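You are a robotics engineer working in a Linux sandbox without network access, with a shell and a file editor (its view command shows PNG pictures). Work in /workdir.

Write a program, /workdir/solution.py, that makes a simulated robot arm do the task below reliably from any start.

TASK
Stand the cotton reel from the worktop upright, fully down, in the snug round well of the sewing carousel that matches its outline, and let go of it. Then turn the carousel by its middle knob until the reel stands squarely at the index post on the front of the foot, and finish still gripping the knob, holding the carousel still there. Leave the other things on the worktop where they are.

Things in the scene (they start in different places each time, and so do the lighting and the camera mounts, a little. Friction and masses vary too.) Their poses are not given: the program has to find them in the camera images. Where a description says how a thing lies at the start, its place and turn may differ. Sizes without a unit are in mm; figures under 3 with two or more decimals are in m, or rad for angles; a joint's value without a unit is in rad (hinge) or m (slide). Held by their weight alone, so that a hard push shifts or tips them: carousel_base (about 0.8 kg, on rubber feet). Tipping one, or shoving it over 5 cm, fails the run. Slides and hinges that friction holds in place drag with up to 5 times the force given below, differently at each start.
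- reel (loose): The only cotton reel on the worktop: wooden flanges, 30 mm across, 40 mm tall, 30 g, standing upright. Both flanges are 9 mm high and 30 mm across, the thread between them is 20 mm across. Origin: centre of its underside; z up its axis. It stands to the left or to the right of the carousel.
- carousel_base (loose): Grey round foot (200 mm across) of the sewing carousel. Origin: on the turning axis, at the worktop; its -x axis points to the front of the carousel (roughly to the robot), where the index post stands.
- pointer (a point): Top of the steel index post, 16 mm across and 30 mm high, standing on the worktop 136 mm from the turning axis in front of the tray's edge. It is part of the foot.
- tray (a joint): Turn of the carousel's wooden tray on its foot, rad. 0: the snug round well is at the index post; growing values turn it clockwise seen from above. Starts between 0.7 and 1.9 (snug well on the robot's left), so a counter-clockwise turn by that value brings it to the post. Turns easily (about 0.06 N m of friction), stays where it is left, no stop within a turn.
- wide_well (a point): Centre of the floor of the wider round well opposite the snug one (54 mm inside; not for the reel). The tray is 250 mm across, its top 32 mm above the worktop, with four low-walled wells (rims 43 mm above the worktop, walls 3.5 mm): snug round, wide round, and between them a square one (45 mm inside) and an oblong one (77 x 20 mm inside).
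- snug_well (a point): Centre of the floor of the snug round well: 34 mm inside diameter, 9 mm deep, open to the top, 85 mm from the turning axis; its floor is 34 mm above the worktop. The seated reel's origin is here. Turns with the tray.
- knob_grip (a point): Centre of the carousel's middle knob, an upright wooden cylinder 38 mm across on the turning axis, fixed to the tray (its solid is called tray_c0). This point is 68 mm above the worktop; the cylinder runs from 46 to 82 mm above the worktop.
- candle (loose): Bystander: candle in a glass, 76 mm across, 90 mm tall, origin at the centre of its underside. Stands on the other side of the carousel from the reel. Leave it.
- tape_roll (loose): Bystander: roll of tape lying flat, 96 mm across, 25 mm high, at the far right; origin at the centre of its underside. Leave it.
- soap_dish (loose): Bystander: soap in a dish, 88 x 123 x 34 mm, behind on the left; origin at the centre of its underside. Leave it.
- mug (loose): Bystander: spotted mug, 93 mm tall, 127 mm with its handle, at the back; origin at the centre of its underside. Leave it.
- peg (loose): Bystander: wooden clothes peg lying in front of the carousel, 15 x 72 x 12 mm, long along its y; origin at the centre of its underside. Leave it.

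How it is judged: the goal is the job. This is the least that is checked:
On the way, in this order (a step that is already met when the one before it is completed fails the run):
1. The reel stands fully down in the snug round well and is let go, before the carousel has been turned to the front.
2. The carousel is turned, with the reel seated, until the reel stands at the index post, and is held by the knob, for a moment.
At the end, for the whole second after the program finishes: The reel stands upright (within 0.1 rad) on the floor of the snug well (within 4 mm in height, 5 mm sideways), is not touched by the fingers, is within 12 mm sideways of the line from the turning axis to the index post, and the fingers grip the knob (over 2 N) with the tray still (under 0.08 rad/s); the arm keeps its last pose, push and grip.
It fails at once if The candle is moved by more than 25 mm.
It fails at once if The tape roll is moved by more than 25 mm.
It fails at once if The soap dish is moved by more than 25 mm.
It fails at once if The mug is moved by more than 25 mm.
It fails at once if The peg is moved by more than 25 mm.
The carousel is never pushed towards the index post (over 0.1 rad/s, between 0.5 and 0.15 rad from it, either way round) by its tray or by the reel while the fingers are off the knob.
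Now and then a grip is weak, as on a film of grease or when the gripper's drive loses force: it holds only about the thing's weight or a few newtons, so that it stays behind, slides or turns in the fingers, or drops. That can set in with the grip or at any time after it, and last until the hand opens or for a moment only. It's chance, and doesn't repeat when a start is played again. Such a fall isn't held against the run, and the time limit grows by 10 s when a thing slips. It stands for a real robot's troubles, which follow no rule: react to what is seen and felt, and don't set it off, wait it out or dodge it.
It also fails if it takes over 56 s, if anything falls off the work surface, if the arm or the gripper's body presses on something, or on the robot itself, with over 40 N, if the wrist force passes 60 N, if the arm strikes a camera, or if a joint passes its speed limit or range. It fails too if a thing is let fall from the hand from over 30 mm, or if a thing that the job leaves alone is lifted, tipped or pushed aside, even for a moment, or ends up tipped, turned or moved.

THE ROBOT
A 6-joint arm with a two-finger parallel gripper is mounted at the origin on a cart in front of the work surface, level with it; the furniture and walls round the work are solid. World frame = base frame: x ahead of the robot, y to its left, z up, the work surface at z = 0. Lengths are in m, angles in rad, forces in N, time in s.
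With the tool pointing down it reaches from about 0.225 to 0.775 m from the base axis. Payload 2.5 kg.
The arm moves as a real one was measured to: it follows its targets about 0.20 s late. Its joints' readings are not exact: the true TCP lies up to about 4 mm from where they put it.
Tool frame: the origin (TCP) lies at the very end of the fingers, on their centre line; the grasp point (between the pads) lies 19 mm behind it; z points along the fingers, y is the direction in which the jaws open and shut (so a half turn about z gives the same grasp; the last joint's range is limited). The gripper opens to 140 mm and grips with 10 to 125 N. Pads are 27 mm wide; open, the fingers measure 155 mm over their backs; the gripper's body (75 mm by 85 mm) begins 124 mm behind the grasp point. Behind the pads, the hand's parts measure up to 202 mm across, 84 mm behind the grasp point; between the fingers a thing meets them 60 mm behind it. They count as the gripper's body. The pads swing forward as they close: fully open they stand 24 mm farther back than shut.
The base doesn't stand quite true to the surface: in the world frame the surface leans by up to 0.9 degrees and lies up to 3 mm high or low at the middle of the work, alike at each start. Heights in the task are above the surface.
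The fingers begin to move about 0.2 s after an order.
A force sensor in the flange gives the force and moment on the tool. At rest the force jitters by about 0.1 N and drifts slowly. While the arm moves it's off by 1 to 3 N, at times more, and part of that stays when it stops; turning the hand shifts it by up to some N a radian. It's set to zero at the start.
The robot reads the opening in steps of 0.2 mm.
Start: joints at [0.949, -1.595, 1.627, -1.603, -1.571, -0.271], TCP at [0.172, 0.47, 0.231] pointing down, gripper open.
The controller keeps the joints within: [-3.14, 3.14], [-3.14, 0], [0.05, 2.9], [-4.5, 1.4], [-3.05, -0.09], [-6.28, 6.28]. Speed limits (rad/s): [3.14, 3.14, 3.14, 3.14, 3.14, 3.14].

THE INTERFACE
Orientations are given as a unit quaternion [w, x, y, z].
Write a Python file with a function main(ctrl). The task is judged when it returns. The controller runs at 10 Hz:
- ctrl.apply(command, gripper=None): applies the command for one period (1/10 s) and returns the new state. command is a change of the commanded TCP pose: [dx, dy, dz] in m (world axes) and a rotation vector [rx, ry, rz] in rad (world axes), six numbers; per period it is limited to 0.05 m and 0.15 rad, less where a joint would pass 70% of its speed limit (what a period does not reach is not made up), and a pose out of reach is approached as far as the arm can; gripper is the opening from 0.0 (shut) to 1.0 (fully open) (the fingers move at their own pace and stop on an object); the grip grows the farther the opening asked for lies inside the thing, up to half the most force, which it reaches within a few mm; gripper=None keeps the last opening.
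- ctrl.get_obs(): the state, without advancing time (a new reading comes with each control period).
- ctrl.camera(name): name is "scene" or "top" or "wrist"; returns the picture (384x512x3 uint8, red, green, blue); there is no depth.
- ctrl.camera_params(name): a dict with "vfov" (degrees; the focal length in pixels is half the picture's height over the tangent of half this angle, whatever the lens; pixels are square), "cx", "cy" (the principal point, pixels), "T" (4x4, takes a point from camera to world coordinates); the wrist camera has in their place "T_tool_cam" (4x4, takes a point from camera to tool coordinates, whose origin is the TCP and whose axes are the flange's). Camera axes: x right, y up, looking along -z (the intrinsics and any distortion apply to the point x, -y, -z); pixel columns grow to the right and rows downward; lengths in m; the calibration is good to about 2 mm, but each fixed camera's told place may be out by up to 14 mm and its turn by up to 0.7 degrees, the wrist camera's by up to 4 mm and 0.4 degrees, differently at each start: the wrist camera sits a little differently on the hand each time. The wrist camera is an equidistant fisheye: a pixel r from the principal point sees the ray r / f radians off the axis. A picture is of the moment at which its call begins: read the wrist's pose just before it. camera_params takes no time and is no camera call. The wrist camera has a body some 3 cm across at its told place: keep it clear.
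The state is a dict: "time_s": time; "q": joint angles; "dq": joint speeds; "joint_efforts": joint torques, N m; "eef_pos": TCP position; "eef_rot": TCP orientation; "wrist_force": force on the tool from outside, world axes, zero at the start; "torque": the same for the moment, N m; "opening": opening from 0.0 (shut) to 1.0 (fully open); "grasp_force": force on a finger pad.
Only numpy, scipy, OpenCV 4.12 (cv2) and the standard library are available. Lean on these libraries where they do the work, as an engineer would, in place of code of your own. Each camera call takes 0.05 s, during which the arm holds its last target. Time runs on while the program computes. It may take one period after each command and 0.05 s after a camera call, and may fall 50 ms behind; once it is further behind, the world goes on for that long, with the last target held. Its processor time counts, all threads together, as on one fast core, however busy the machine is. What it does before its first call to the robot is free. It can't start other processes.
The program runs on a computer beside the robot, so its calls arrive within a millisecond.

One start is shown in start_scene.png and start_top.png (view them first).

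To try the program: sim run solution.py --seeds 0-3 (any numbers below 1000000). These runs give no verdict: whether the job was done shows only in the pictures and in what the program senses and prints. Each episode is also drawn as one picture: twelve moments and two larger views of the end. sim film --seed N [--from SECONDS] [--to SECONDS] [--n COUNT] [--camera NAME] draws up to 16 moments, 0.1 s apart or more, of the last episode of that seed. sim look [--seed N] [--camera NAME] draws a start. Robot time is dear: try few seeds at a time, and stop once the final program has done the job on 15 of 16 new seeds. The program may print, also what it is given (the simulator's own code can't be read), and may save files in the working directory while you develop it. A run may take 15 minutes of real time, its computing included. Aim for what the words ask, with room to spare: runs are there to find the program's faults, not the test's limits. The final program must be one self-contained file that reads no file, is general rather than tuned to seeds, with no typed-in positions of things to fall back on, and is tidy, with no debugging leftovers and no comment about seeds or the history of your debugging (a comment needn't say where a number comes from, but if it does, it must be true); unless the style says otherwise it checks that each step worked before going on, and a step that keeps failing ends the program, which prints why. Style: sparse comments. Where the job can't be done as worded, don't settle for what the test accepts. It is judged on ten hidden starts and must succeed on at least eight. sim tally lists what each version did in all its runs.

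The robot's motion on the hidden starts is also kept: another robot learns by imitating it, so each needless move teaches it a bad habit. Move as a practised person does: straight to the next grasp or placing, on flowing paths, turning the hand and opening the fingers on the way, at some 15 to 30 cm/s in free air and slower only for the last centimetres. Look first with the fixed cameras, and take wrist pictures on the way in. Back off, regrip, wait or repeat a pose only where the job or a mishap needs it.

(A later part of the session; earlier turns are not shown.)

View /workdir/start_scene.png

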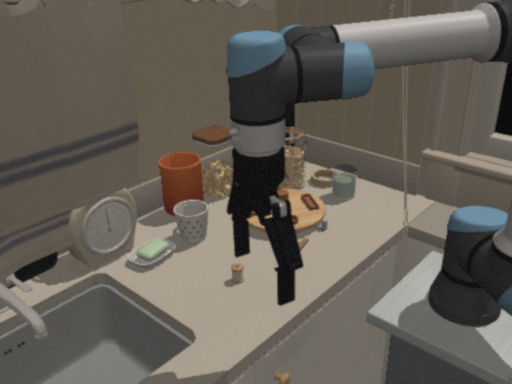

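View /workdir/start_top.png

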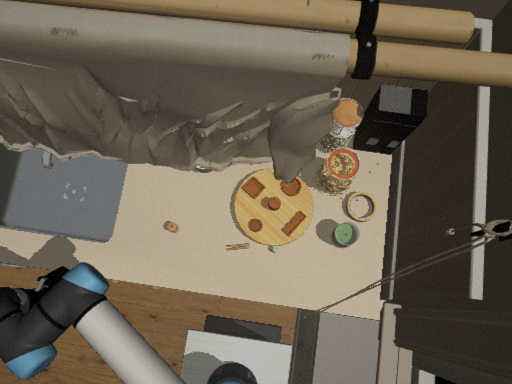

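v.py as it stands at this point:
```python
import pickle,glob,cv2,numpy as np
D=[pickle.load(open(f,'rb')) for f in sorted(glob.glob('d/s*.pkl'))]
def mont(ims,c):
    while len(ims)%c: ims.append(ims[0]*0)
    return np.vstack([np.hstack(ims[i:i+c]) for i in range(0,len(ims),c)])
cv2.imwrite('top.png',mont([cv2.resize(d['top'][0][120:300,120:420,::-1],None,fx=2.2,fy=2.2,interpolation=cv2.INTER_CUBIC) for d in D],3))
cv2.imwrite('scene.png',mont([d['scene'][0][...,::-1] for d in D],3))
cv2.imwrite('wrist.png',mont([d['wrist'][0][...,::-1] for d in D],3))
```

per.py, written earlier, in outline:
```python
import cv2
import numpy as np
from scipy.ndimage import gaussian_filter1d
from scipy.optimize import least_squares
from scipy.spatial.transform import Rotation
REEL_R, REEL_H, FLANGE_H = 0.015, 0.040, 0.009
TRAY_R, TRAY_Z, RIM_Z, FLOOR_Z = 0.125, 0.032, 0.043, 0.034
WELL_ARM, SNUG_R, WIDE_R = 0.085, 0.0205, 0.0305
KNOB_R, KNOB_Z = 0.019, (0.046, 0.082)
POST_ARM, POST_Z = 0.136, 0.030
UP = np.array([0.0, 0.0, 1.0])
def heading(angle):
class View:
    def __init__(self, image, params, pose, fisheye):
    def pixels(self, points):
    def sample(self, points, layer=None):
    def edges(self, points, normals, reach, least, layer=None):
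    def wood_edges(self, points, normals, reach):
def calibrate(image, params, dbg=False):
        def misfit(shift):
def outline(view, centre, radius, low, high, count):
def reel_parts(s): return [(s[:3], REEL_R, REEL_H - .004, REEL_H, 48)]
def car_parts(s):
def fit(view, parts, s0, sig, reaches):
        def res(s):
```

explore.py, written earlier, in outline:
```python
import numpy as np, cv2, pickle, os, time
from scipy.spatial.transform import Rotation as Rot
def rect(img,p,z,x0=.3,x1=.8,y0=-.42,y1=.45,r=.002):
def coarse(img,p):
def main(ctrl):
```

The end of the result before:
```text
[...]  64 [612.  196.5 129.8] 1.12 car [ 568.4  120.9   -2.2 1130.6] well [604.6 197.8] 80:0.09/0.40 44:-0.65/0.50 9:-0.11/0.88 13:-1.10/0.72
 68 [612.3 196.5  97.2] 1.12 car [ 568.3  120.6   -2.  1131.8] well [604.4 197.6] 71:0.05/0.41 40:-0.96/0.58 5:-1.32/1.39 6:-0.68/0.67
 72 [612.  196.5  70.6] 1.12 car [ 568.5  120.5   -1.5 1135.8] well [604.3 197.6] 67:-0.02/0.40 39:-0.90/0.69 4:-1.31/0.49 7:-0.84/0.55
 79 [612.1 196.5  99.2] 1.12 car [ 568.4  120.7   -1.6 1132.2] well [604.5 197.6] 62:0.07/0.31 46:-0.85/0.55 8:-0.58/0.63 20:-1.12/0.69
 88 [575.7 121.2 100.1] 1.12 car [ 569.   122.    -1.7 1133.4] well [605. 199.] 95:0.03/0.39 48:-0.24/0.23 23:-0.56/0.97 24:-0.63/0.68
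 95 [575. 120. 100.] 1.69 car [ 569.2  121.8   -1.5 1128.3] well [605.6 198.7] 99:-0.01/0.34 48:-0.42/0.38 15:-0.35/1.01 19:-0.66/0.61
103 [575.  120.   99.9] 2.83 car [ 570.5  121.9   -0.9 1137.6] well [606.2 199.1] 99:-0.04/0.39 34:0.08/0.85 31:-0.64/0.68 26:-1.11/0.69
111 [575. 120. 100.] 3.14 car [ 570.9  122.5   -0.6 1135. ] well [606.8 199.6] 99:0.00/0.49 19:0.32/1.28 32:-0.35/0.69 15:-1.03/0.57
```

```bash
cd /workdir; cat > t4.py <<'E'
from v import *
from per import *
from explore import coarse
import warnings; warnings.simplefilter('ignore')
np.set_printoptions(precision=1,suppress=True,linewidth=200)
G=[([533.5,-347,0],[569,-10.6,0,2390],(45,49),(73,77,81,106)),([442.5,-252,0],[592.6,95,-2,1440],(45,49),(73,77,81,106)),([485.4,290,0],[595,52.8,0,2388],(27,31),(59,63,88)),([476.8,363,0],[568.6,121,-2,1130],(27,31),(59,63,88))]
def prof(v,part,yaw):
    p,n=outline(v,*part[:4],48); q,f=v.wood_edges(p,n,.0025); d=((q-p)*n).sum(1)*1e3; d[~f]=np.nan
    return np.nanmean(np.roll(d,-int(round(yaw/2/np.pi*48))+1).reshape(16,3),1)
o_=[[],[],[],[]]
for g,f in zip(G,sorted(glob.glob('d/e_*'))):
    log,p,C,R,a=pickle.load(open(f,'rb'))
    d=min(D,key=lambda d:np.abs(coarse(*d['top'])[1]-R).sum())
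    m=calibrate(*d['wrist']); c=np.array(g[1])/1e3
    for i in g[3]:
        o,cmd,im=log[i]; v=View(im,p,pose(o)@m,True)
        c,_,_=fit(v,car_parts,c,np.array([.02,.02,.01,.1]),(.006,.002))
        for j in (0,1,3): o_[j].append((i,prof(v,car_parts(c)[j],cmd[3])))
    for i in g[2]:
        o,cmd,im=log[i]; v=View(im,p,pose(o)@m,True)
        r,_,_=fit(v,reel_parts,np.array(g[0])/1e3,np.array([.02,.02,.00001]),(.006,.002)); o_[2].append((r*1e3,prof(v,reel_parts(r)[0],cmd[3])))
for x in o_:
    print()
    for y in x: print(y[1],y[0])
E
python3 t4.py
```

```text

[ 0.   0.3  0.2  0.1 -0.3 -0.5 -0.4 -0.   nan  nan  0.7  0.6  0.  -0.4 -0.6 -0.1] 73
[-0.   0.   0.1 -0.2 -0.3  nan -0.1  nan  0.9  1.3  1.7  nan  0.2 -0.2  0.2  0.1] 77
[ 0.   0.   0.4 -0.2 -0.3  nan  0.2  1.1  nan  nan  nan  1.5  nan  0.5  0.4 -0.2] 81
[ 0.3  0.3 -0.1 -0.4 -0.8 -0.3  0.1  0.1  0.3  0.4  0.8 -0.3 -0.2 -0.3 -0.2  0.1] 106
[-0.4 -0.2  0.2 -0.   0.2 -0.2 -0.2  0.1 -0.2  0.1  0.2  0.1 -0.   0.1  0.  -0.4] 73
[-0.2  0.   0.3  0.3 -0.1 -0.3  nan  0.2  0.1  0.7  nan  nan  0.3  0.   0.2 -0.3] 77
[-0.1 -0.   0.3  0.3 -0.3 -0.5 -0.7  0.1  0.1  0.6  nan  nan  0.3  0.2  0.2 -0.2] 81
[-0.1 -0.2  0.  -0.2 -0.3 -0.7  nan  nan -0.2  0.4  0.7  0.4  0.2 -0.  -0.  -0.3] 106
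[-0.2  0.5  0.4 -0.2 -0.1  nan  0.7  nan  nan  2.   2.3  nan  0.4  0.3  0.2 -0.4] 59
[-0.2  0.6  0.3 -0.4 -0.5  nan  0.7 -0.1  0.9  1.4  1.7  nan  0.2 -0.1 -0.  -0.2] 63
[-0.   0.1  0.2 -0.4 -0.1 -0.   nan  0.2  0.3  0.4  nan -0.1 -0.2 -0.1 -0.2 -0.1] 88
[-0.4 -0.3  0.1  0.2  0.2  nan  0.1 -0.3 -0.7  0.5  nan  nan  0.5  0.3  0.2 -0.2] 59
[-0.4 -0.2  0.2  0.3  0.2 -0.3 -0.5 -0.5 -0.1  0.8  nan  nan  0.3  0.4  0.1  0. ] 63
[-0.4 -0.2 -0.2  0.   0.2  0.2  nan  0.9 -0.2 -0.2  nan  0.8  0.4  0.1 -0.2 -0. ] 88

[ 0.4 -0.  -0.6 -1.1 -2.  -0.9 -0.9 -1.3 -1.3 -1.1 -1.1 -1.1 -0.8 -0.3 -0.1  0.2] 73
[-1.4 -1.4 -1.4 -1.  -0.4 -0.6 -1.  -1.1 -1.3 -1.  -0.6 -0.6 -0.4 -0.3 -0.9 -0.9] 77
[-1.3 -1.8 -1.5 -1.4  nan  nan  0.2 -1.5 -1.2 -1.2 -0.6 -0.2  0.  -0.1 -0.8 -1.4] 81
[ 0.6  0.6 -0.4  nan -0.1 -1.  -1.8 -1.6 -1.8 -1.3 -1.2 -1.2 -0.6 -0.5  0.2  0.6] 106
[ 0.1  0.2  0.  -0.3 -1.  -1.4 -1.4 -1.2 -0.9 -0.7 -0.4 -0.7 -0.6 -0.4  0.   0.4] 73
[-1.2 -1.  -0.9 -0.7 -0.3 -0.4 -0.3 -0.3 -0.1 -0.3 -0.4 -0.6 -0.6 -0.4 -0.6 -0.8] 77
[-1.4 -1.3 -1.3 -0.8 -0.4 -0.6  nan -0.4 -0.3 -0.3 -0.2 -0.3 -0.6 -0.5 -0.9 -1.3] 81
[ 0.3  0.3  0.2  0.2 -0.1 -0.3 -0.2 -0.3 -0.6 -0.6 -0.8 -0.9 -0.8 -0.8 -0.3 -0.1] 106
[-1.  -1.7 -0.9 -1.  -0.4 -0.7 -1.1 -1.2 -1.7 -0.6 -0.6 -0.2 -0.  -0.2 -0.3 -0.9] 59
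[-0.7 -0.8 -0.6  0.1 -0.5 -1.3 -0.6 -0.9 -1.2 -1.7 -1.2 -1.5 -1.2 -1.4 -0.3 -0.7] 63
[ 0.8  0.5  0.4  0.2 -0.2 -0.8 -1.2 -1.4 -1.6 -1.7 -1.4 -1.  -0.7 -0.2  0.1  0.4] 88
[-1.6 -2.  -1.5 -1.1 -0.  -0.2 -0.8 -1.1 -0.5 -1.1 -0.7 -0.3 -0.  -0.2 -1.2 -1.4] 59
[-1.2 -1.3 -1.  -0.8 -0.6 -0.7 -0.7 -1.3 -1.2 -0.3 -0.4 -0.3 -0.  -0.5 -1.  -1.1] 63
[ 0.  -0.   0.   0.  -0.3 -0.6 -0.4 -0.4 -0.4 -0.4 -0.4 -0.3 -0.4 -0.3  0.1  0. ] 88

[ 0.2  0.3  0.  -0.4 -0.6 -1.5  1.1  nan  nan  nan  nan  1.4 -1.4 -1.  -0.7 -0.2] [ 532.1 -345.    -0. ]
[ 0.4  0.  -0.4 -1.2 -1.6 -1.3  0.8  nan  nan  nan  nan  1.3 -1.2 -0.7 -0.2  0.2] [ 531.3 -344.2   -0. ]
[-1.1 -1.  -1.1 -0.6 -0.7 -0.6 -0.4 -0.2 -0.1 -0.1 -0.2 -0.4 -0.3 -0.4 -0.9 -0.8] [ 442.3 -248.3   -0. ]
[-1.1 -1.  -1.2 -1.  -0.6 -0.6 -0.4 -0.1 -0.2 -0.2 -0.2 -0.2 -0.2 -0.4 -0.9 -0.8] [ 442.1 -248.6   -0. ]
[-1.3 -1.5  0.   0.2 -0.5 -0.5 -0.1 -0.2 -0.1  0.  -0.2 -0.3 -0.3 -0.4  0.1 -1.3] [484.4 292.   -0. ]
[-0.5 -0.7 -0.8  0.3 -0.4 -0.2 -0.2 -0.3 -0.2 -0.3 -0.2 -0.5 -0.3 -0.3  0.4 -0.7] [484.5 291.6  -0. ]
[-1.1 -0.9  0.  -0.1 -0.2 -0.4 -0.3 -0.1  0.1 -0.1 -0.3 -0.8 -0.9 -1.   0.2 -1.2] [476.6 365.1  -0. ]
[-0.  -0.  -0.3 -0.2 -0.6 -0.8 -1.  -1.4 -2.1 -1.4 -1.2 -0.5 -0.4 -0.3 -0.4 -0.1] [476.5 363.9  -0. ]

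[ nan  nan  nan  nan  nan -1.1 -1.4 -1.8 -2.2 -1.9 -2.  -2.1 -1.8 -1.3 -1.3  nan] 73
[ nan  nan -1.9 -1.9 -1.1 -1.2 -1.4 -1.2 -0.8 -1.6 -1.8 -2.1 -1.8 -0.5 -1.3  nan] 77
[ nan  nan  nan  nan  nan  nan -1.5 -1.   nan -1.2 -1.6 -1.6 -1.5  nan -2.1  nan] 81
[ nan -0.8 -1.5 -0.7 -0.7 -1.3 -1.6 -2.  -2.  -2.1 -2.1 -2.1 -1.7 -1.5  nan -1.7] 106
[-2.1 -2.1 -1.4 -2.6 -1.8  0.4  0.4  0.2 -0.3 -1.  -2.  -2.2  nan -2.5 -2.1  nan] 73
[ nan  nan -1.9  nan  nan  nan  0.1 -0.7 -0.2 -0.6 -1.6 -2.  -2.1  nan  nan  nan] 77
[ nan  nan  nan  nan  nan  nan  nan  nan -1.3 -1.6 -1.6 -1.8 -1.8  nan  nan  nan] 81
[ nan -2.3 -2.  -1.3  0.2  0.   0.  -0.2 -0.4 -0.8 -1.5 -2.  -2.3 -2.1  nan  nan] 106
[ nan  nan -2.   nan -1.4 -1.2 -1.1 -1.  -0.8 -1.3 -1.5 -1.4 -1.5  nan -2.3  nan] 59
[ nan -1.7  nan  nan -1.6 -1.4 -1.7 -1.6 -1.4 -1.6 -1.5 -1.6 -1.6 -1.2 -2.3 -1.7] 63
[-0.9 -0.8 -1.4 -0.4 -0.4 -0.8 -1.4 -1.6 -1.9 -1.9 -1.9 -1.7 -1.3 -1.1 -1.  -1. ] 88
[ nan  nan -2.1 -2.3  nan  nan  nan -2.3 -0.7 -2.1 -1.3 -0.7 -1.3 -0.9 -1.8  nan] 59
[ nan  nan  nan  nan  nan  nan  nan  nan  1.6 -0.3 -0.7 -0.6 -0.7 -1.8 -1.3 -1.3] 63
[ nan  nan -2.3 -1.2 -0.2 -0.4 -0.4  0.2 -1.  -0.6 -1.1 -1.2 -0.8 -1.6 -1.9  nan] 88
```

```bash
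cd /workdir; cat > touch.py <<'E'
import numpy as np, cv2
from scipy.spatial.transform import Rotation as Rot
E
sed -n '/^def rect/,/^def main/p' explore.py | head -n -1 >> touch.py
cat >> touch.py <<'E'
def main(ctrl):
    np.set_printoptions(precision=1,suppress=True,linewidth=200)
    C,R,a,_=coarse(ctrl.camera('top'),ctrl.camera_params('top')); print(C*1e3,R*1e3)
    o=ctrl.get_obs(); cur=np.r_[o['eef_pos'],1.2203]
    def go(g):
        nonlocal cur
        s0=cur.copy(); n=int(np.linalg.norm((np.array(g)-s0)[:3])/.025)+4
        for i in range(1,n+3):
            s=min(i/n,1); s=s*s*(3-2*s); q=s0+(np.array(g)-s0)*s; d=q-cur; cur=q
            o=ctrl.apply([*d[:3],0,0,d[3]],0.)
    for p,z in (((.33,.35),0),((R[0]-.06,R[1]),0),(C+[-.05,0],.032),((.33,-.25),0))[::1]:
        go([*p,.11,1.57]); go([*p,z+.01,1.57])
        for i in range(3): o=ctrl.apply([0]*6)
        f0=o['wrist_force'][2]; L=[]
        for i in range(20):
            o=ctrl.apply([0,0,-.001,0,0,0]); cur[2]-=.001; L.append((cur[2]*1e3,o['eef_pos'][2]*1e3,o['wrist_force'][2]-f0))
            if L[-1][2]>2: break
        for i in range(2):
            o=ctrl.apply([0,0,.002,0,0,0]); cur[2]+=.002; L.append((cur[2]*1e3,o['eef_pos'][2]*1e3,o['wrist_force'][2]-f0))
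        print(np.array(p)*1e3,z,np.array(L[-5:]).tolist().__repr__()[:0],*np.array(L[-5:]))
        go([*p,.11,1.57])
E
sim run touch.py --seeds 2-3
```

```text
seed 2: ran (23.37 s, 0.23 s of it while the program computed)
  peaks (forces smoothed over 0.04 s; joint_speed as a share of its limit): {'wrist_N': 51.71, 'joint_speed': 0.29}
  printed:
    [601.  99.] [ 450.5 -244.6]
    [330. 350.] 0  [2.  3.8 0.5] [1.  2.8 0.4] [-0.   2.  15.8] [ 2.   1.9 30.7] [4.  2.  8.6]
    [ 390.5 -244.6] 0  [ 4.   5.9 -0.2] [ 3.   4.8 -0.1] [2.  3.8 7.9] [ 4.   3.7 27.7] [6.  3.9 4.4]
    [551.  99.] 0.032  [36.  37.8  0.1] [35.  36.8  0.3] [34.  36.3 16.7] [36.  36.1 25.8] [38.  36.4 12.4]
    [ 330. -250.] 0  [ 3.   4.8 -0.2] [ 2.   3.8 -0.2] [ 1.   3.2 30.6] [ 3.   3.1 50.1] [ 5.   3.3 21.2]
seed 3: ran (20.97 s, 0.22 s of it while the program computed)
  peaks (forces smoothed over 0.04 s; joint_speed as a share of its limit): {'wrist_N': 51.09, 'joint_speed': 0.27}
  printed:
    [591.  40.] [481.9 278.2]
    [330. 350.] 0  [ 2.   3.9 -0.1] [ 1.   2.9 -0.2] [-0.   2.  14.6] [ 2.   1.9 30. ] [4.  2.  7.5]
    [421.9 278.2] 0  [2.  3.8 0.5] [1.  2.8 0.9] [-0.   2.6 30.5] [ 2.   2.5 43.6] [ 4.   2.6 22.2]
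    [541.  40.] 0.032  [36.  37.9 -0.4] [35.  36.9  0. ] [34.  36.3 16.2] [36.  36.2 25.7] [38.  36.4 12.1]
    [ 330. -250.] 0  [3.  4.8 0.2] [2.  3.9 0.3] [ 1.   3.2 30.1] [ 3.   3.1 49.8] [ 5.   3.3 20.6]
seed 2 drawn, picture: /workdir/pics/film_14_2.png
seed 3 drawn, picture: /workdir/pics/film_14_3.png
2 run
```

```bash
cd /workdir; cat > solution.py <<'E'
"""Stand the cotton reel in the carousel's snug well, then turn it to the index post by the knob."""
from collections import namedtuple

import cv2
import numpy as np
from scipy.ndimage import gaussian_filter1d
from scipy.optimize import least_squares
from scipy.spatial.transform import Rotation

DT = 0.1
STROKE = 0.140
UP = np.array([0.0, 0.0, 1.0])

REEL_R, REEL_H = 0.015, 0.040
TRAY_R, TRAY_Z, FLOOR_Z, RIM_Z = 0.125, 0.032, 0.034, 0.043
WELL_ARM, POST_ARM, POST_Z = 0.085, 0.136, 0.030
KNOB_R, KNOB_TOP = 0.019, 0.082

REEL_GRIP_Z, KNOB_GRIP_Z = 0.019, 0.051
OPEN = 0.064
REEL_SQUEEZE, KNOB_SQUEEZE = 0.028, 0.033
SPEED, ACCEL = 0.28, 0.6

# An upright cylinder as the camera sees it; rounded edges make it a little smaller than the solid.
Part = namedtuple("Part", "base radius low high samples")


class Failure(Exception):
    pass


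def worktop(point):
    """The worktop under a point; its slight lean was measured by touching it with the fingertips."""
    return np.array([point[0], point[1], 0.0004 + 0.0075 * point[0] - 0.0022 * point[1]])


def heading(angle):
    angle = np.asarray(angle, float)
    return np.stack([np.cos(angle), np.sin(angle), np.zeros_like(angle)], -1)


def wrap(angle):
    return (angle + np.pi) % (2 * np.pi) - np.pi


def flat_distance(a, b):
    return float(np.hypot(a[0] - b[0], a[1] - b[1]))


def pointing_down(yaw):
    return Rotation.from_euler("xz", [np.pi, yaw])


def ring(inner, outer, cell):
    half = int(outer / cell) + 1
    radius = np.hypot(*np.mgrid[-half:half + 1, -half:half + 1]) * cell
    mask = ((radius >= inner) & (radius <= outer)).astype(np.float32)
    return mask / mask.sum()


def grid(centre, half_x, half_y, cell):
    x, y = np.mgrid[-half_x:half_x:cell, -half_y:half_y:cell]
    return centre + np.stack([x, y, np.zeros_like(x)], -1)


def peak(points, score):
    best = np.unravel_index(np.argmax(score), score.shape)
    return points[best], score[best]


# ---------------------------------------------------------------- vision

class View:
    """One picture with its camera. Warmth, log(red / blue), tells wood from worktop even in shadow."""

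    def __init__(self, image, params, pose, fisheye):
        self.params, self.fisheye = params, fisheye
        self.axes, self.eye = pose[:3, :3], pose[:3, 3].copy()
        self.focal = image.shape[0] / 2 / np.tan(np.radians(params["vfov"]) / 2)
        self.rgb = cv2.GaussianBlur(image.astype(np.float32), (0, 0), 0.7)
        self.warmth = np.log((self.rgb[..., 0] + 2) / (self.rgb[..., 2] + 2))
        if fisheye:
            fingers = (self.rgb[..., 0] < 30).astype(np.uint8)
            self.warmth[cv2.dilate(fingers, np.ones((3, 3))) > 0] = np.nan

    def pixels(self, points):
        p = (points - self.eye) @ self.axes
        off_axis = np.hypot(p[..., 0], p[..., 1]) + 1e-12
        scale = np.arctan2(off_axis, -p[..., 2]) / off_axis if self.fisheye else -1 / p[..., 2]
        return [self.params["cx"], self.params["cy"]] + self.focal * scale[..., None] * p[..., :2] * [1, -1]

    def sample(self, points, layer=None):
        layer = self.warmth if layer is None else layer
        pixels = self.pixels(points).astype(np.float32)
        return cv2.remap(layer, pixels, None, cv2.INTER_LINEAR, borderValue=(np.nan,) * 4)

    def hide(self, points):
        cv2.fillConvexPoly(self.warmth, cv2.convexHull(self.pixels(points).round().astype(np.int32)), np.nan)

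    def edges(self, points, normals, reach, least, layer=None):
        """Where the layer falls most steeply along each normal, and whether that is a clear edge."""
        step, pad = 0.0002, 10
        along = np.arange(-reach - pad * step, reach + pad * step, step)
        profile = self.sample(points[:, None] + along[:, None] * normals[:, None], layer)
        fall = np.nan_to_num(-gaussian_filter1d(profile, 3.5, axis=1, order=1, truncate=3) * 0.001 / step)
        best = fall[:, pad:-pad].argmax(1) + pad
        before, top, after = (fall[np.arange(len(points)), best + k] for k in (-1, 0, 1))
        clear = (top > least) & (top >= np.maximum(before, after)) & (np.minimum(before, after) > 0)
        return points + along[best, None] * normals, clear

    def outline(self, part, reach):
        """Rays to the visible outline of a part that is warmer than its background, and their heights."""
        normals = heading(np.linspace(0, 2 * np.pi, part.samples, endpoint=False))
        points = part.base + part.radius * normals
        heights = np.where(((self.eye - points) * normals).sum(1) > 0, part.low, part.high)
        seen, clear = self.edges(points + heights[:, None] * UP, normals, reach, 0.025)
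        if reach < 0.003 and clear.any():
            # Blur mixes colours linearly, so a mix that cancels the background places the edge best.
            behind = np.nanmedian(self.sample((seen + 0.003 * normals)[None, clear]))
            mix = self.rgb[..., 0] + 2 - np.exp(behind) * (self.rgb[..., 2] + 2)
            seen, sharp = self.edges(seen, normals, 0.0018, 0.2, mix)
            clear &= sharp
        return seen[clear] - self.eye, heights[clear]

    def fit(self, model, guess, spread, reaches):
        """Fit a state (x, y, z, ...) to the outlines; also gives the share of each outline that agrees."""
        def misses(state):
            out = []
            for part, (rays, heights) in zip(model(state), outlines):
                hits = self.eye + rays * ((part.base[2] + heights - self.eye[2]) / rays[:, 2])[:, None]
                out.append(np.linalg.norm((hits - part.base)[:, :2], axis=1) - part.radius)
            return out

        def residuals(state):
            robust = np.arctan(np.concatenate(misses(state)) / (0.4 * reach))
            return np.r_[robust, (state - guess) / spread]

        state = guess
        for reach in reaches:
            outlines = [self.outline(part, reach) for part in model(state)]
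            state = least_squares(residuals, state, x_scale=spread, ftol=1e-3, max_nfev=12).x
        return state, [np.sum(abs(m) < 0.0012) / part.samples for m, part in zip(misses(state), model(state))]


def reel_model(state):
    return [Part(state[:3], 0.0146, 0.038, 0.0395, 48)]


def carousel_model(state):
    centre, arm = state[:3], WELL_ARM * heading(state[3])
    return [Part(centre, 0.1243, 0.028, TRAY_Z, 96),
            Part(centre + arm, 0.0201, 0.035, RIM_Z, 64),
            Part(centre - arm, 0.0300, 0.035, RIM_Z, 24)]


def wrist_mount(image, params):
    """The wrist camera's pose on the hand, shifted until the wide open fingertips fit the picture."""
    told = params["T_tool_cam"]
    inner = [((x, side * 0.0709, -0.024), (0, -side, 0)) for side in (-1, 1) for x in np.linspace(-0.008, 0.008, 9)]
    front = [((0.0135, side * y, -0.024), (1, 0, 0)) for side in (-1, 1) for y in np.linspace(0.073, 0.0755, 4)]
    view = View(image, params, told, True)
    for marks, reach in ((inner, 0.009), (inner + front, 0.009), (inner + front, 0.002)):
        points, normals = np.array(marks).transpose(1, 0, 2)
        seen, clear = view.edges(points, normals, reach, 4, -view.rgb[..., 0])
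        rays = seen - view.eye

        def residuals(eye):
            hits = eye + rays * ((points[:, 2] - eye[2]) / rays[:, 2])[:, None]
            return np.r_[((hits - points) * normals).sum(1)[clear] / 0.0005, (eye - told[:3, 3]) / 0.01]

        view.eye = least_squares(residuals, view.eye, loss="soft_l1", x_scale=0.001).x
    mount = told.copy()
    mount[:3, 3] = view.eye
    return mount


def find_carousel(view, area):
    """Centre of the tray and bearing of the snug well, as (x, y, z, bearing)."""
    cell = 0.002
    points = area + TRAY_Z * UP
    warmth = np.nan_to_num(view.sample(points))
    rim = (cv2.filter2D(warmth, -1, ring(TRAY_R - 0.008, TRAY_R - 0.001, cell))
           - cv2.filter2D(warmth, -1, ring(TRAY_R + 0.001, TRAY_R + 0.008, cell)))
    centre, contrast = peak(points, rim)
    if contrast < 0.08:
        raise Failure("the carousel is not in the top picture")
    spots = grid(np.zeros(3), TRAY_R, TRAY_R, 0.004).reshape(-1, 3)
    x, y, _ = spots.T
    wells = spots[(np.hypot(x - WELL_ARM, y) < 0.020) | (np.hypot(x + WELL_ARM, y) < 0.030)
                  | ((abs(x) < 0.042) & (abs(y - WELL_ARM) < 0.013))
                  | ((abs(x) < 0.026) & (abs(y + WELL_ARM) < 0.026))]
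    bearings = np.arange(0, np.pi, 0.015)
    turned = wells[:, 0, None, None] * heading(bearings) + wells[:, 1, None, None] * heading(bearings + np.pi / 2)
    darker = view.sample(centre + 0.006 * UP + turned)
    tray = np.median(view.sample(centre + 0.05 * heading(2 * bearings)[None]))
    return np.r_[worktop(centre), bearings[np.maximum(darker - tray, 0).sum(0).argmax()]]


def find_post(view, centre, near, reach):
    """Bearing of the steel post, the coolest spot just outside the tray; None if it is not in sight."""
    bearings = near + np.arange(-reach, reach, 0.004)
    arcs = (POST_ARM + np.linspace(-0.003, 0.005, 5))[:, None, None] * heading(bearings)
    profile = gaussian_filter1d(view.sample(centre + (POST_Z - 0.003) * UP + arcs).mean(0), 8)
    if np.isnan(profile).any() or np.median(profile) - profile.min() < 0.03:
        return None
    return bearings[profile.argmin()]


def find_reel(view, area, centre):
    """The best small warm disc off the tray that has no wood around it; None if there is none."""
    cell = 0.002
    warmth = view.sample(area + REEL_H * UP)
    warmth = np.nan_to_num(warmth, nan=np.nanmedian(warmth) if np.isfinite(warmth).any() else 0)
    around = cv2.dilate(cv2.GaussianBlur(warmth, (0, 0), 2), (ring(0.026, 0.030, cell) > 0).astype(np.uint8))
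    score = cv2.filter2D(warmth, -1, ring(0, 0.012, cell)) - around
    score[np.linalg.norm((area - centre)[..., :2], axis=-1) < TRAY_R + 0.01] = 0
    spot, contrast = peak(area, score)
    return worktop(spot) if contrast > 0.1 else None


def free_yaw(view, reel, wanted):
    """The hand's yaw nearest to the wanted one that leaves room for the fingers beside the reel."""
    yaws = np.pi / 2 + np.linspace(-0.6, 0.6, 13)
    x, y = (a.reshape(-1, 1, 1) for a in np.meshgrid(np.linspace(-0.02, 0.02, 9), np.linspace(0.032, 0.052, 6)))
    feet = np.concatenate([x * heading(yaws) + side * y * heading(yaws + np.pi / 2) for side in (-1, 1)])
    warmth = view.sample(reel + 0.025 * UP + feet)
    clutter = (abs(warmth - np.median(warmth)) > 0.1).mean(0)
    return yaws[np.argmin(clutter + 0.04 * abs(yaws - wanted))]


# ---------------------------------------------------------------- motion

def pursue(velocity, error, top, accel):
    """Next velocity on the way to a stop at the end of the error, within speed and acceleration limits."""
    distance = np.linalg.norm(error)
    speed = min(top, np.sqrt(2 * accel * distance + (accel * DT / 2) ** 2) - accel * DT / 2, distance / DT)
    change = error * speed / (distance + 1e-12) - velocity
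    allowed = accel * DT * (2 if change @ velocity < 0 else 1)
    return velocity + change * min(1, allowed / (np.linalg.norm(change) + 1e-12))


class Arm:
    """Keeps the commanded pose and steers it smoothly to targets that may change at every step."""

    def __init__(self, ctrl):
        self.ctrl = ctrl
        self.obs = ctrl.get_obs()
        self.target, self.attitude = self.position, self.rotation
        self.velocity, self.spin = np.zeros(3), np.zeros(3)
        self.steps = 0
        self.lens = ctrl.camera_params("wrist")
        self.mount = wrist_mount(ctrl.camera("wrist"), self.lens)

    @property
    def position(self):
        return np.array(self.obs["eef_pos"])

    @property
    def rotation(self):
        return Rotation.from_quat(self.obs["eef_rot"], scalar_first=True)

    @property
    def yaw(self):
        jaws = self.rotation.apply([0, 1, 0])
        return np.arctan2(jaws[0], -jaws[1])

    @property
    def gap(self):
        return self.obs["opening"] * STROKE

    def grips(self, width):
        return abs(self.gap - width) < 0.004 and self.obs["grasp_force"] > 2

    def step(self, goal=None, attitude=None, gap=None, speed=SPEED, climb=0.2, turn=None):
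        error = np.zeros(3) if goal is None else goal - self.target
        swing = np.zeros(3) if attitude is None else (attitude * self.attitude.inv()).as_rotvec()
        if turn is None:
            time_left = np.linalg.norm(error[:2]) / SPEED
            turn = np.clip(np.linalg.norm(swing) / (time_left + 0.05), 0.1, 1.2)
        self.velocity = np.r_[pursue(self.velocity[:2], error[:2], speed, ACCEL),
                              pursue(self.velocity[2:], error[2:], climb, ACCEL)]
        self.spin = pursue(self.spin, swing, turn, 2.0)
        self.target = self.target + self.velocity * DT
        self.attitude = Rotation.from_rotvec(self.spin * DT) * self.attitude
        self.obs = self.ctrl.apply(np.r_[self.velocity, self.spin] * DT, None if gap is None else gap / STROKE)
        self.steps += 1

    def set_jaws(self, gap):
        """Hold the pose until the fingers have opened or have come to rest on something."""
        start = self.gap
        for waited in range(12):
            before = self.gap
            self.step(gap=gap)
            if self.gap > start + 0.004 or (waited > 2 and abs(self.gap - before) < 0.0005):
                break

    def look(self):
        pose = np.eye(4)
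        pose[:3, :3], pose[:3, 3] = self.rotation.as_matrix(), self.position
        return View(self.ctrl.camera("wrist"), self.lens, pose @ self.mount, True)


# ---------------------------------------------------------------- the job

class Job:
    def __init__(self, ctrl):
        self.ctrl = ctrl
        self.arm = Arm(ctrl)
        top = self.fixed_view("top")
        area = grid(np.array([0.53, 0.04, 0.0]), 0.24, 0.48, 0.002)
        self.carousel = find_carousel(top, area)
        self.post = find_post(top, self.centre, np.pi, 0.7)
        self.reel = find_reel(top, area, self.centre)
        if self.post is None or self.reel is None:
            raise Failure("the reel or the index post is not in the top picture")
        self.pick_yaw = free_yaw(top, self.reel, self.carousel[3])
        self.carousel_fixes = 0
        self.hold = None

    @property
    def centre(self):
        return worktop(self.carousel)

    @property
    def well(self):
        return worktop(self.centre + WELL_ARM * heading(self.carousel[3]))

    def fixed_view(self, name):
        params = self.ctrl.camera_params(name)
        return View(self.ctrl.camera(name), params, np.array(params["T"]), False)

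    def track_carousel(self, view, turning=False):
        rough = self.carousel_fixes == 0
        spread = np.array([0.01, 0.01, 0.002, 0.1] if rough else [0.001, 0.001, 0.0005, 0.2 if turning else 0.01])
        reaches = (0.012, 0.005, 0.002) if rough or turning else (0.004, 0.002)
        state, (rim, snug, _) = view.fit(carousel_model, self.carousel, spread, reaches)
        print('car', self.arm.obs['time_s'], (self.arm.position*1e3).round(), (state*1e3).round(1), round(rim,2), round(snug,2))  #DBG
        if rim < 0.2 or snug < 0.15:
            return False
        self.carousel = state
        self.carousel_fixes += 1
        return True

    def track_reel(self, view, first):
        guess = find_reel(view, grid(self.reel, 0.06, 0.06, 0.002), self.centre) if first else self.reel
        if guess is None:
            return False
        state, (share,) = view.fit(reel_model, guess, np.array([0.01, 0.01, 0.0001]), (0.004, 0.002))
        print('reel', self.arm.obs['time_s'], (self.arm.position*1e3).round(), (state*1e3).round(1), round(share,2))  #DBG
        if share < 0.5:
            return False
        if first and self.carousel_fixes == 0:
            # The top camera's error is much the same at the reel and at the carousel.
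            self.carousel[:2] += (state - self.reel)[:2]
        self.reel = worktop(state)
        return True

    def pick(self):
        arm = self.arm
        span = max(flat_distance(arm.target, self.reel), 0.01)
        drop = max(arm.target[2] - self.reel[2] - 0.07, 0.0)
        seen = False
        for _ in range(100):
            away = flat_distance(arm.target, self.reel)
            grasp = self.reel + REEL_GRIP_Z * UP
            lined_up = seen and away < 0.004
            goal = grasp if lined_up else self.reel + (0.07 + drop * np.sqrt(min(away / span, 1))) * UP
            arm.step(goal, pointing_down(self.pick_yaw), OPEN, climb=0.15)
            if lined_up and np.linalg.norm(arm.position - grasp) < 0.003:
                break
            if arm.steps % 3 == 0 and away < 0.13 and arm.position[2] > grasp[2] + 0.025:
                seen |= self.track_reel(arm.look(), not seen)
        else:
            raise Failure("the wrist camera does not find the reel")
        arm.set_jaws(REEL_SQUEEZE)
        print('grip', arm.obs['time_s'], arm.gap, arm.obs['grasp_force'])  #DBG
        if not arm.grips(2 * REEL_R):
            return False
        self.track_reel(arm.look(), False)
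        self.hold = arm.rotation.inv().apply(self.reel - arm.position)
        print('hold', self.hold*1e3)  #DBG
        self.hold[1] = 0.0
        return True

    def look_past_reel(self):
        arm = self.arm
        view = arm.look()
        base = arm.position + arm.rotation.apply(self.hold)
        circle = (REEL_R + 0.001) * heading(np.linspace(0, 2 * np.pi, 16))
        view.hide(np.r_[base + circle, base + circle + REEL_H * UP])
        for side in (-1, 1):
            pad = [(x, side * y, z) for x in (-0.014, 0.014) for y in (0.014, 0.023) for z in (-0.06, 0)]
            view.hide(arm.position + arm.rotation.apply(pad))
        return view

    def carry(self):
        """Bring the reel to just above the well's rim."""
        arm = self.arm
        start = arm.target.copy()
        past_knob = flat_distance(start, self.centre) < flat_distance(start, self.well) + 0.02
        cruise = KNOB_TOP + 0.018 if past_knob else RIM_Z + 0.04
        for _ in range(100):
            attitude = pointing_down(self.carousel[3])
            over = self.well - attitude.apply(self.hold)
            away = flat_distance(arm.target, over)
            lined_up = away < 0.003 and self.carousel_fixes > 0
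            height = RIM_Z + 0.003 if lined_up else np.interp(np.sqrt(away), [0, 0.21], [RIM_Z + 0.025, cruise])
            clear = arm.target[2] > start[2] + 0.012 or away < 0.02
            arm.step(over + height * UP, attitude if clear else None, speed=SPEED if clear else 0,
                     climb=0.08 if lined_up else 0.2)
            if not arm.grips(2 * REEL_R):
                return False
            if lined_up and arm.target[2] < over[2] + height + 0.002:
                return True
            if arm.steps % 2 == 0 and away < 0.16 and arm.position[2] > over[2] + RIM_Z + 0.022:
                self.track_carousel(self.look_past_reel())
        raise Failure("the wrist camera does not find the snug well")

    def lower(self):
        arm = self.arm
        seat = self.well + FLOOR_Z * UP - arm.attitude.apply(self.hold)
        free = arm.obs["wrist_force"][2]
        for _ in range(25):
            arm.step(seat, climb=0.025)
            push = arm.obs["wrist_force"][2] - free
            short = arm.position[2] - seat[2]
            print('low', arm.obs['time_s'], ((arm.position-seat)*1e3).round(1), arm.obs['wrist_force'].round(1), round(arm.obs['grasp_force'],1))  #DBG
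            if push > 4 or short < 0.001:
                break
        return short < 0.004

    def go_to_knob(self):
        arm = self.arm
        arm.set_jaws(OPEN)
        for _ in range(40):
            grip = self.centre + KNOB_GRIP_Z * UP
            arm.step(grip, speed=0.18)
            if np.linalg.norm(arm.position - grip) < 0.002:
                break
            if arm.steps % 3 == 0:
                self.track_carousel(arm.look())
        arm.look()

    def turn(self):
        arm = self.arm
        arm.set_jaws(KNOB_SQUEEZE)
        print('knob', arm.obs['time_s'], arm.gap, arm.obs['grasp_force'], arm.obs['wrist_force'].round(1))  #DBG
        yaw = arm.yaw
        for _ in range(60):
            arm.step(attitude=pointing_down(yaw + wrap(self.post - self.carousel[3])), turn=0.9)
            self.carousel[3] += wrap(arm.yaw - yaw)
            yaw = arm.yaw
            left = wrap(self.post - self.carousel[3])
            if arm.steps % 3 == 0:
                view = arm.look()
                seen = self.track_carousel(view, turning=True)
                post = find_post(view, self.centre, self.post, 0.2)
                print('  post', self.post, post, left, arm.obs['wrist_force'].round(1), arm.obs['torque'].round(2), arm.obs['grasp_force'])  #DBG
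                if seen and abs(left) < 0.01:
                    return True

    def run(self):
        assert self.pick()
        assert self.carry()
        assert self.lower()
        self.go_to_knob()
        self.turn()


def main(ctrl):
    try:
        Job(ctrl).run()
    except Failure as why:
        print("Stopped:", why)
E
cat > mk.sh <<'E'
#!/bin/bash
# dev.py = solution + recorder
cat ${1:-solution.py} > dev.py
cat >> dev.py <<'X'

_main = main
def main(ctrl):
    import pickle, traceback, zlib
    np.set_printoptions(suppress=True, linewidth=200, precision=3)
    log = []
    class C:
        def __getattr__(s, n): return getattr(ctrl, n)
        def apply(s, c, g=None):
            o = ctrl.apply(c, g); log.append(('a', o, np.array(c), g)); return o
        def camera(s, n):
            o = ctrl.get_obs(); im = ctrl.camera(n); log.append((n, o, im, ctrl.camera_params(n))); return im
    try: _main(C())
    except Exception: print(traceback.format_exc())
    name = 'd/r_%d.pkl' % (ctrl.camera_params('top')['T'][2, 3] * 1e6 % 1e5)
    print('log', name); pickle.dump(log, open(name, 'wb'))
X
E
chmod +x mk.sh; ./mk.sh
cat > t5.py <<'E'
from v import D
from solution import *
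np.set_printoptions(suppress=True,precision=4)
for d in D:
    top=View(*d['top'],d['top'][1]['T'],False); area = grid(np.array([0.53, 0.04, 0.0]), 0.24, 0.48, 0.002)
    c=find_carousel(top,area); r=find_reel(top,area,c[:3]); print(c,find_post(top,c[:3],np.pi,.7),r,free_yaw(top,r,c[3]),(wrist_mount(*d['wrist'])-d['wrist'][1]['T_tool_cam'])[:3,3]*1e3)
E
python3 t5.py
```

```text
[0.602  0.098  0.0047 1.425 ] 2.8535926535897937 [ 0.45   -0.244   0.0043] 1.4707963267948965 [ 4.8396  0.339  -0.4657]
[0.592  0.04   0.0048 2.37  ] 3.197592653589794 [0.482  0.276  0.0034] 2.1707963267948966 [1.7755 1.3312 1.5582]
[0.554  0.008  0.0045 2.385 ] 3.449592653589794 [ 0.518 -0.328  0.005] 2.1707963267948966 [3.4044 4.0031 0.4034]
[0.574  0.12   0.0044 1.11  ] 2.8015926535897933 [0.484  0.36   0.0032] 1.0707963267948966 [3.8306 0.321  1.1923]
[0.594  0.12   0.0046 1.41  ] 2.8535926535897937 [0.536  0.352  0.0036] 1.3707963267948966 [ 0.7809  1.1519 -3.2413]
[0.546  0.058  0.0044 2.22  ] 2.989592653589794 [0.424  0.398  0.0027] 1.8707963267948964 [-0.8572  0.0943 -1.4401]
[0.554  0.026  0.0045 1.185 ] 3.0575926535897935 [ 0.548  -0.334   0.0052] 1.1707963267948966 [1.9316 0.0148 3.0817]
[0.594  0.09   0.0047 1.89  ] 2.957592653589794 [ 0.386  -0.294   0.0039] 1.8707963267948964 [2.2125 1.9961 1.2492]
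```

```bash
cd /workdir; python3 - <<'E'
s=open('solution.py').read()
s=s.replace('''        self.pick_yaw = free_yaw(top, self.reel, self.carousel[3])
''','''        # On the right the jaws stay parallel to the side wall.
        self.pick_yaw = free_yaw(top, self.reel, self.carousel[3] if self.reel[1] > self.centre[1] else np.pi / 2)
''')
open('solution.py','w').write(s)
E
./mk.sh; sim run dev.py --seeds 0-1
```

```text
seed 0: ran (12.17 s, 0.07 s of it while the program computed)
  peaks (forces smoothed over 0.04 s; joint_speed as a share of its limit): {'wrist_N': 12.38, 'joint_speed': 0.27}
  printed:
    reel 1.375 [391. 394. 174.] [475.9 367.4   3.1] 1.0
    reel 1.725 [457. 373. 135.] [476.3 366.4   3.2] 0.98
    reel 2.075 [476. 367.  91.] [476.5 366.    3.2] 1.0
    grip 3.225 0.028059 3.768968109798152
    reel 3.225 [477. 366.  22.] [476.5 365.9   3.2] 0.56
    hold [-0.175  0.058 19.106]
    car 3.975 [504. 333.  92.] [ 569.   124.5    3.7 1120.8] 0.29 0.73
    car 4.225 [537. 291. 105.] [ 569.   124.2    3.9 1123. ] 0.31 0.47
    car 4.475 [570. 248. 106.] [ 569.1  123.7    3.7 1129.9] 0.43 0.36
    car 4.725 [594. 216. 104.] [ 569.3  123.     3.7 1130. ] 0.5 0.3
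    car 4.975 [604. 202.  95.] [ 569.3  122.7    3.3 1127.9] 0.56 0.34
    low 5.325 [-0.1  0.2 16.6] [ 0.7  0.  -1.1] 3.7
    low 5.425 [-0.1  0.1 12.6] [ 0.6 -0.3 -0.4] 3.7
    low 5.525 [-0.1  0.   9.4] [ 0.7 -0.5 -0.1] 3.7
    low 5.625 [-0.   0.   6.7] [ 0.5  0.2 -0.2] 3.7
    low 5.725 [-0.   0.   4.2] [ 1.1 -0.5  0.1] 3.7
    low 5.825 [-0.  0.  2.] [ 0.7 -0.1 -0.5] 3.7
    low 5.925 [-0.   0.   0.8] [ 1.  -0.1 -0.1] 3.7
    car 6.325 [606. 199.  58.] [ 569.4  122.5    3.3 1132.8] 0.47 0.42
    car 6.675 [596. 178.  56.] [ 569.3  122.4    3.4 1132.7] 0.51 0.64
    car 7.025 [576. 136.  56.] [ 569.5  122.8    3.  1134.7] 0.74 0.7
    knob 7.825 0.035223000000000004 59.85508329235017 [-4.6  0.9  7.4]
    car 8.025 [569. 123.  56.] [ 569.7  122.8    3.1 1139.3] 0.75 0.75
      post 2.7975926535897937 2.8055926535897937 1.6514671073129765 [-4.9  1.2  7.5] [ 0.23  1.66 -0.32] 59.744684365577996
    car 8.375 [569. 123.  56.] [ 569.8  122.8    3.2 1274.5] 0.73 0.75
      post 2.7975926535897937 2.8055926535897937 1.5242858260710523 [-7.5  1.3  7.9] [ 0.24  1.97 -0.33] 59.83762356452644
    car 8.725 [569. 123.  56.] [ 569.9  122.8    3.2 1528.6] 0.73 0.75
      post 2.7975926535897937 2.8055926535897937 1.2701212158962125 [-8.5  1.4  7.9] [ 0.17  1.76 -0.31] 59.804282889235765
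    car 9.075 [569. 123.  56.] [ 569.9  122.7    3.3 1796. ] 0.76 0.83
      post 2.7975926535897937 2.8055926535897937 0.9996476048858316 [-11.6  -0.1   7.9] [ 0.03  1.86 -0.33] 59.80409070616588
    car 9.425 [569. 123.  56.] [ 570.   122.7    3.5 2065.6] 0.78 0.86
      post 2.7975926535897937 2.8095926535897937 0.7316893939471987 [-14.1  -1.5   8.6] [-0.21  2.12 -0.33] 59.84420164022595
    car 9.775 [569. 123.  56.] [ 570.   122.6    3.7 2335.3] 0.77 0.89
      post 2.7975926535897937 2.8095926535897937 0.4620835306599336 [-16.4  -4.    8.7] [-0.59  2.41 -0.34] 59.84539054334164
    car 10.125 [569. 123.  56.] [ 570.   122.5    3.7 2599.6] 0.77 0.84
      post 2.7975926535897937 2.8135926535897937 0.19777547574754406 [-17.5  -6.2   8.7] [-1.05  2.63 -0.33] 59.83769092708826
    car 10.475 [569. 122.  56.] [ 570.   122.3    3.7 2767.3] 0.78 0.86
      post 2.7975926535897937 2.8175926535897937 0.02979418870169326 [-18.2  -8.6   9.3] [-1.38  2.67 -0.35] 59.8154716193676
    car 10.825 [569. 122.  56.] [ 569.9  122.3    3.6 2794.8] 0.76 0.84
      post 2.7975926535897937 2.8175926535897937 0.0015903595054989061 [-18.6  -9.2   9.4] [-1.44  2.7  -0.35] 59.814532957971096
    log d/r_75625.pkl
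seed 1: stopped at 3.88 s: the arm or the gripper's body pressed on something with over 40 N (arm forearm on dado_panelling_c1) (3.88 s, 0.07 s of it while the program computed)
  peaks (forces smoothed over 0.04 s; joint_speed as a share of its limit): {'wrist_N': 5.89, 'joint_speed': 0.3}
  printed:
    reel 3.175 [ 466. -205.  143.] [ 534.6 -352.5    5.2] 0.67
    reel 3.525 [ 501. -283.  129.] [ 533.9 -352.7    5.2] 1.0
seed 0 drawn, picture: /workdir/pics/film_16_0.png
seed 1 drawn, picture: /workdir/pics/film_16_1.png
2 run
```

View /workdir/pics/film_16_0.png

View /workdir/pics/film_16_1.png

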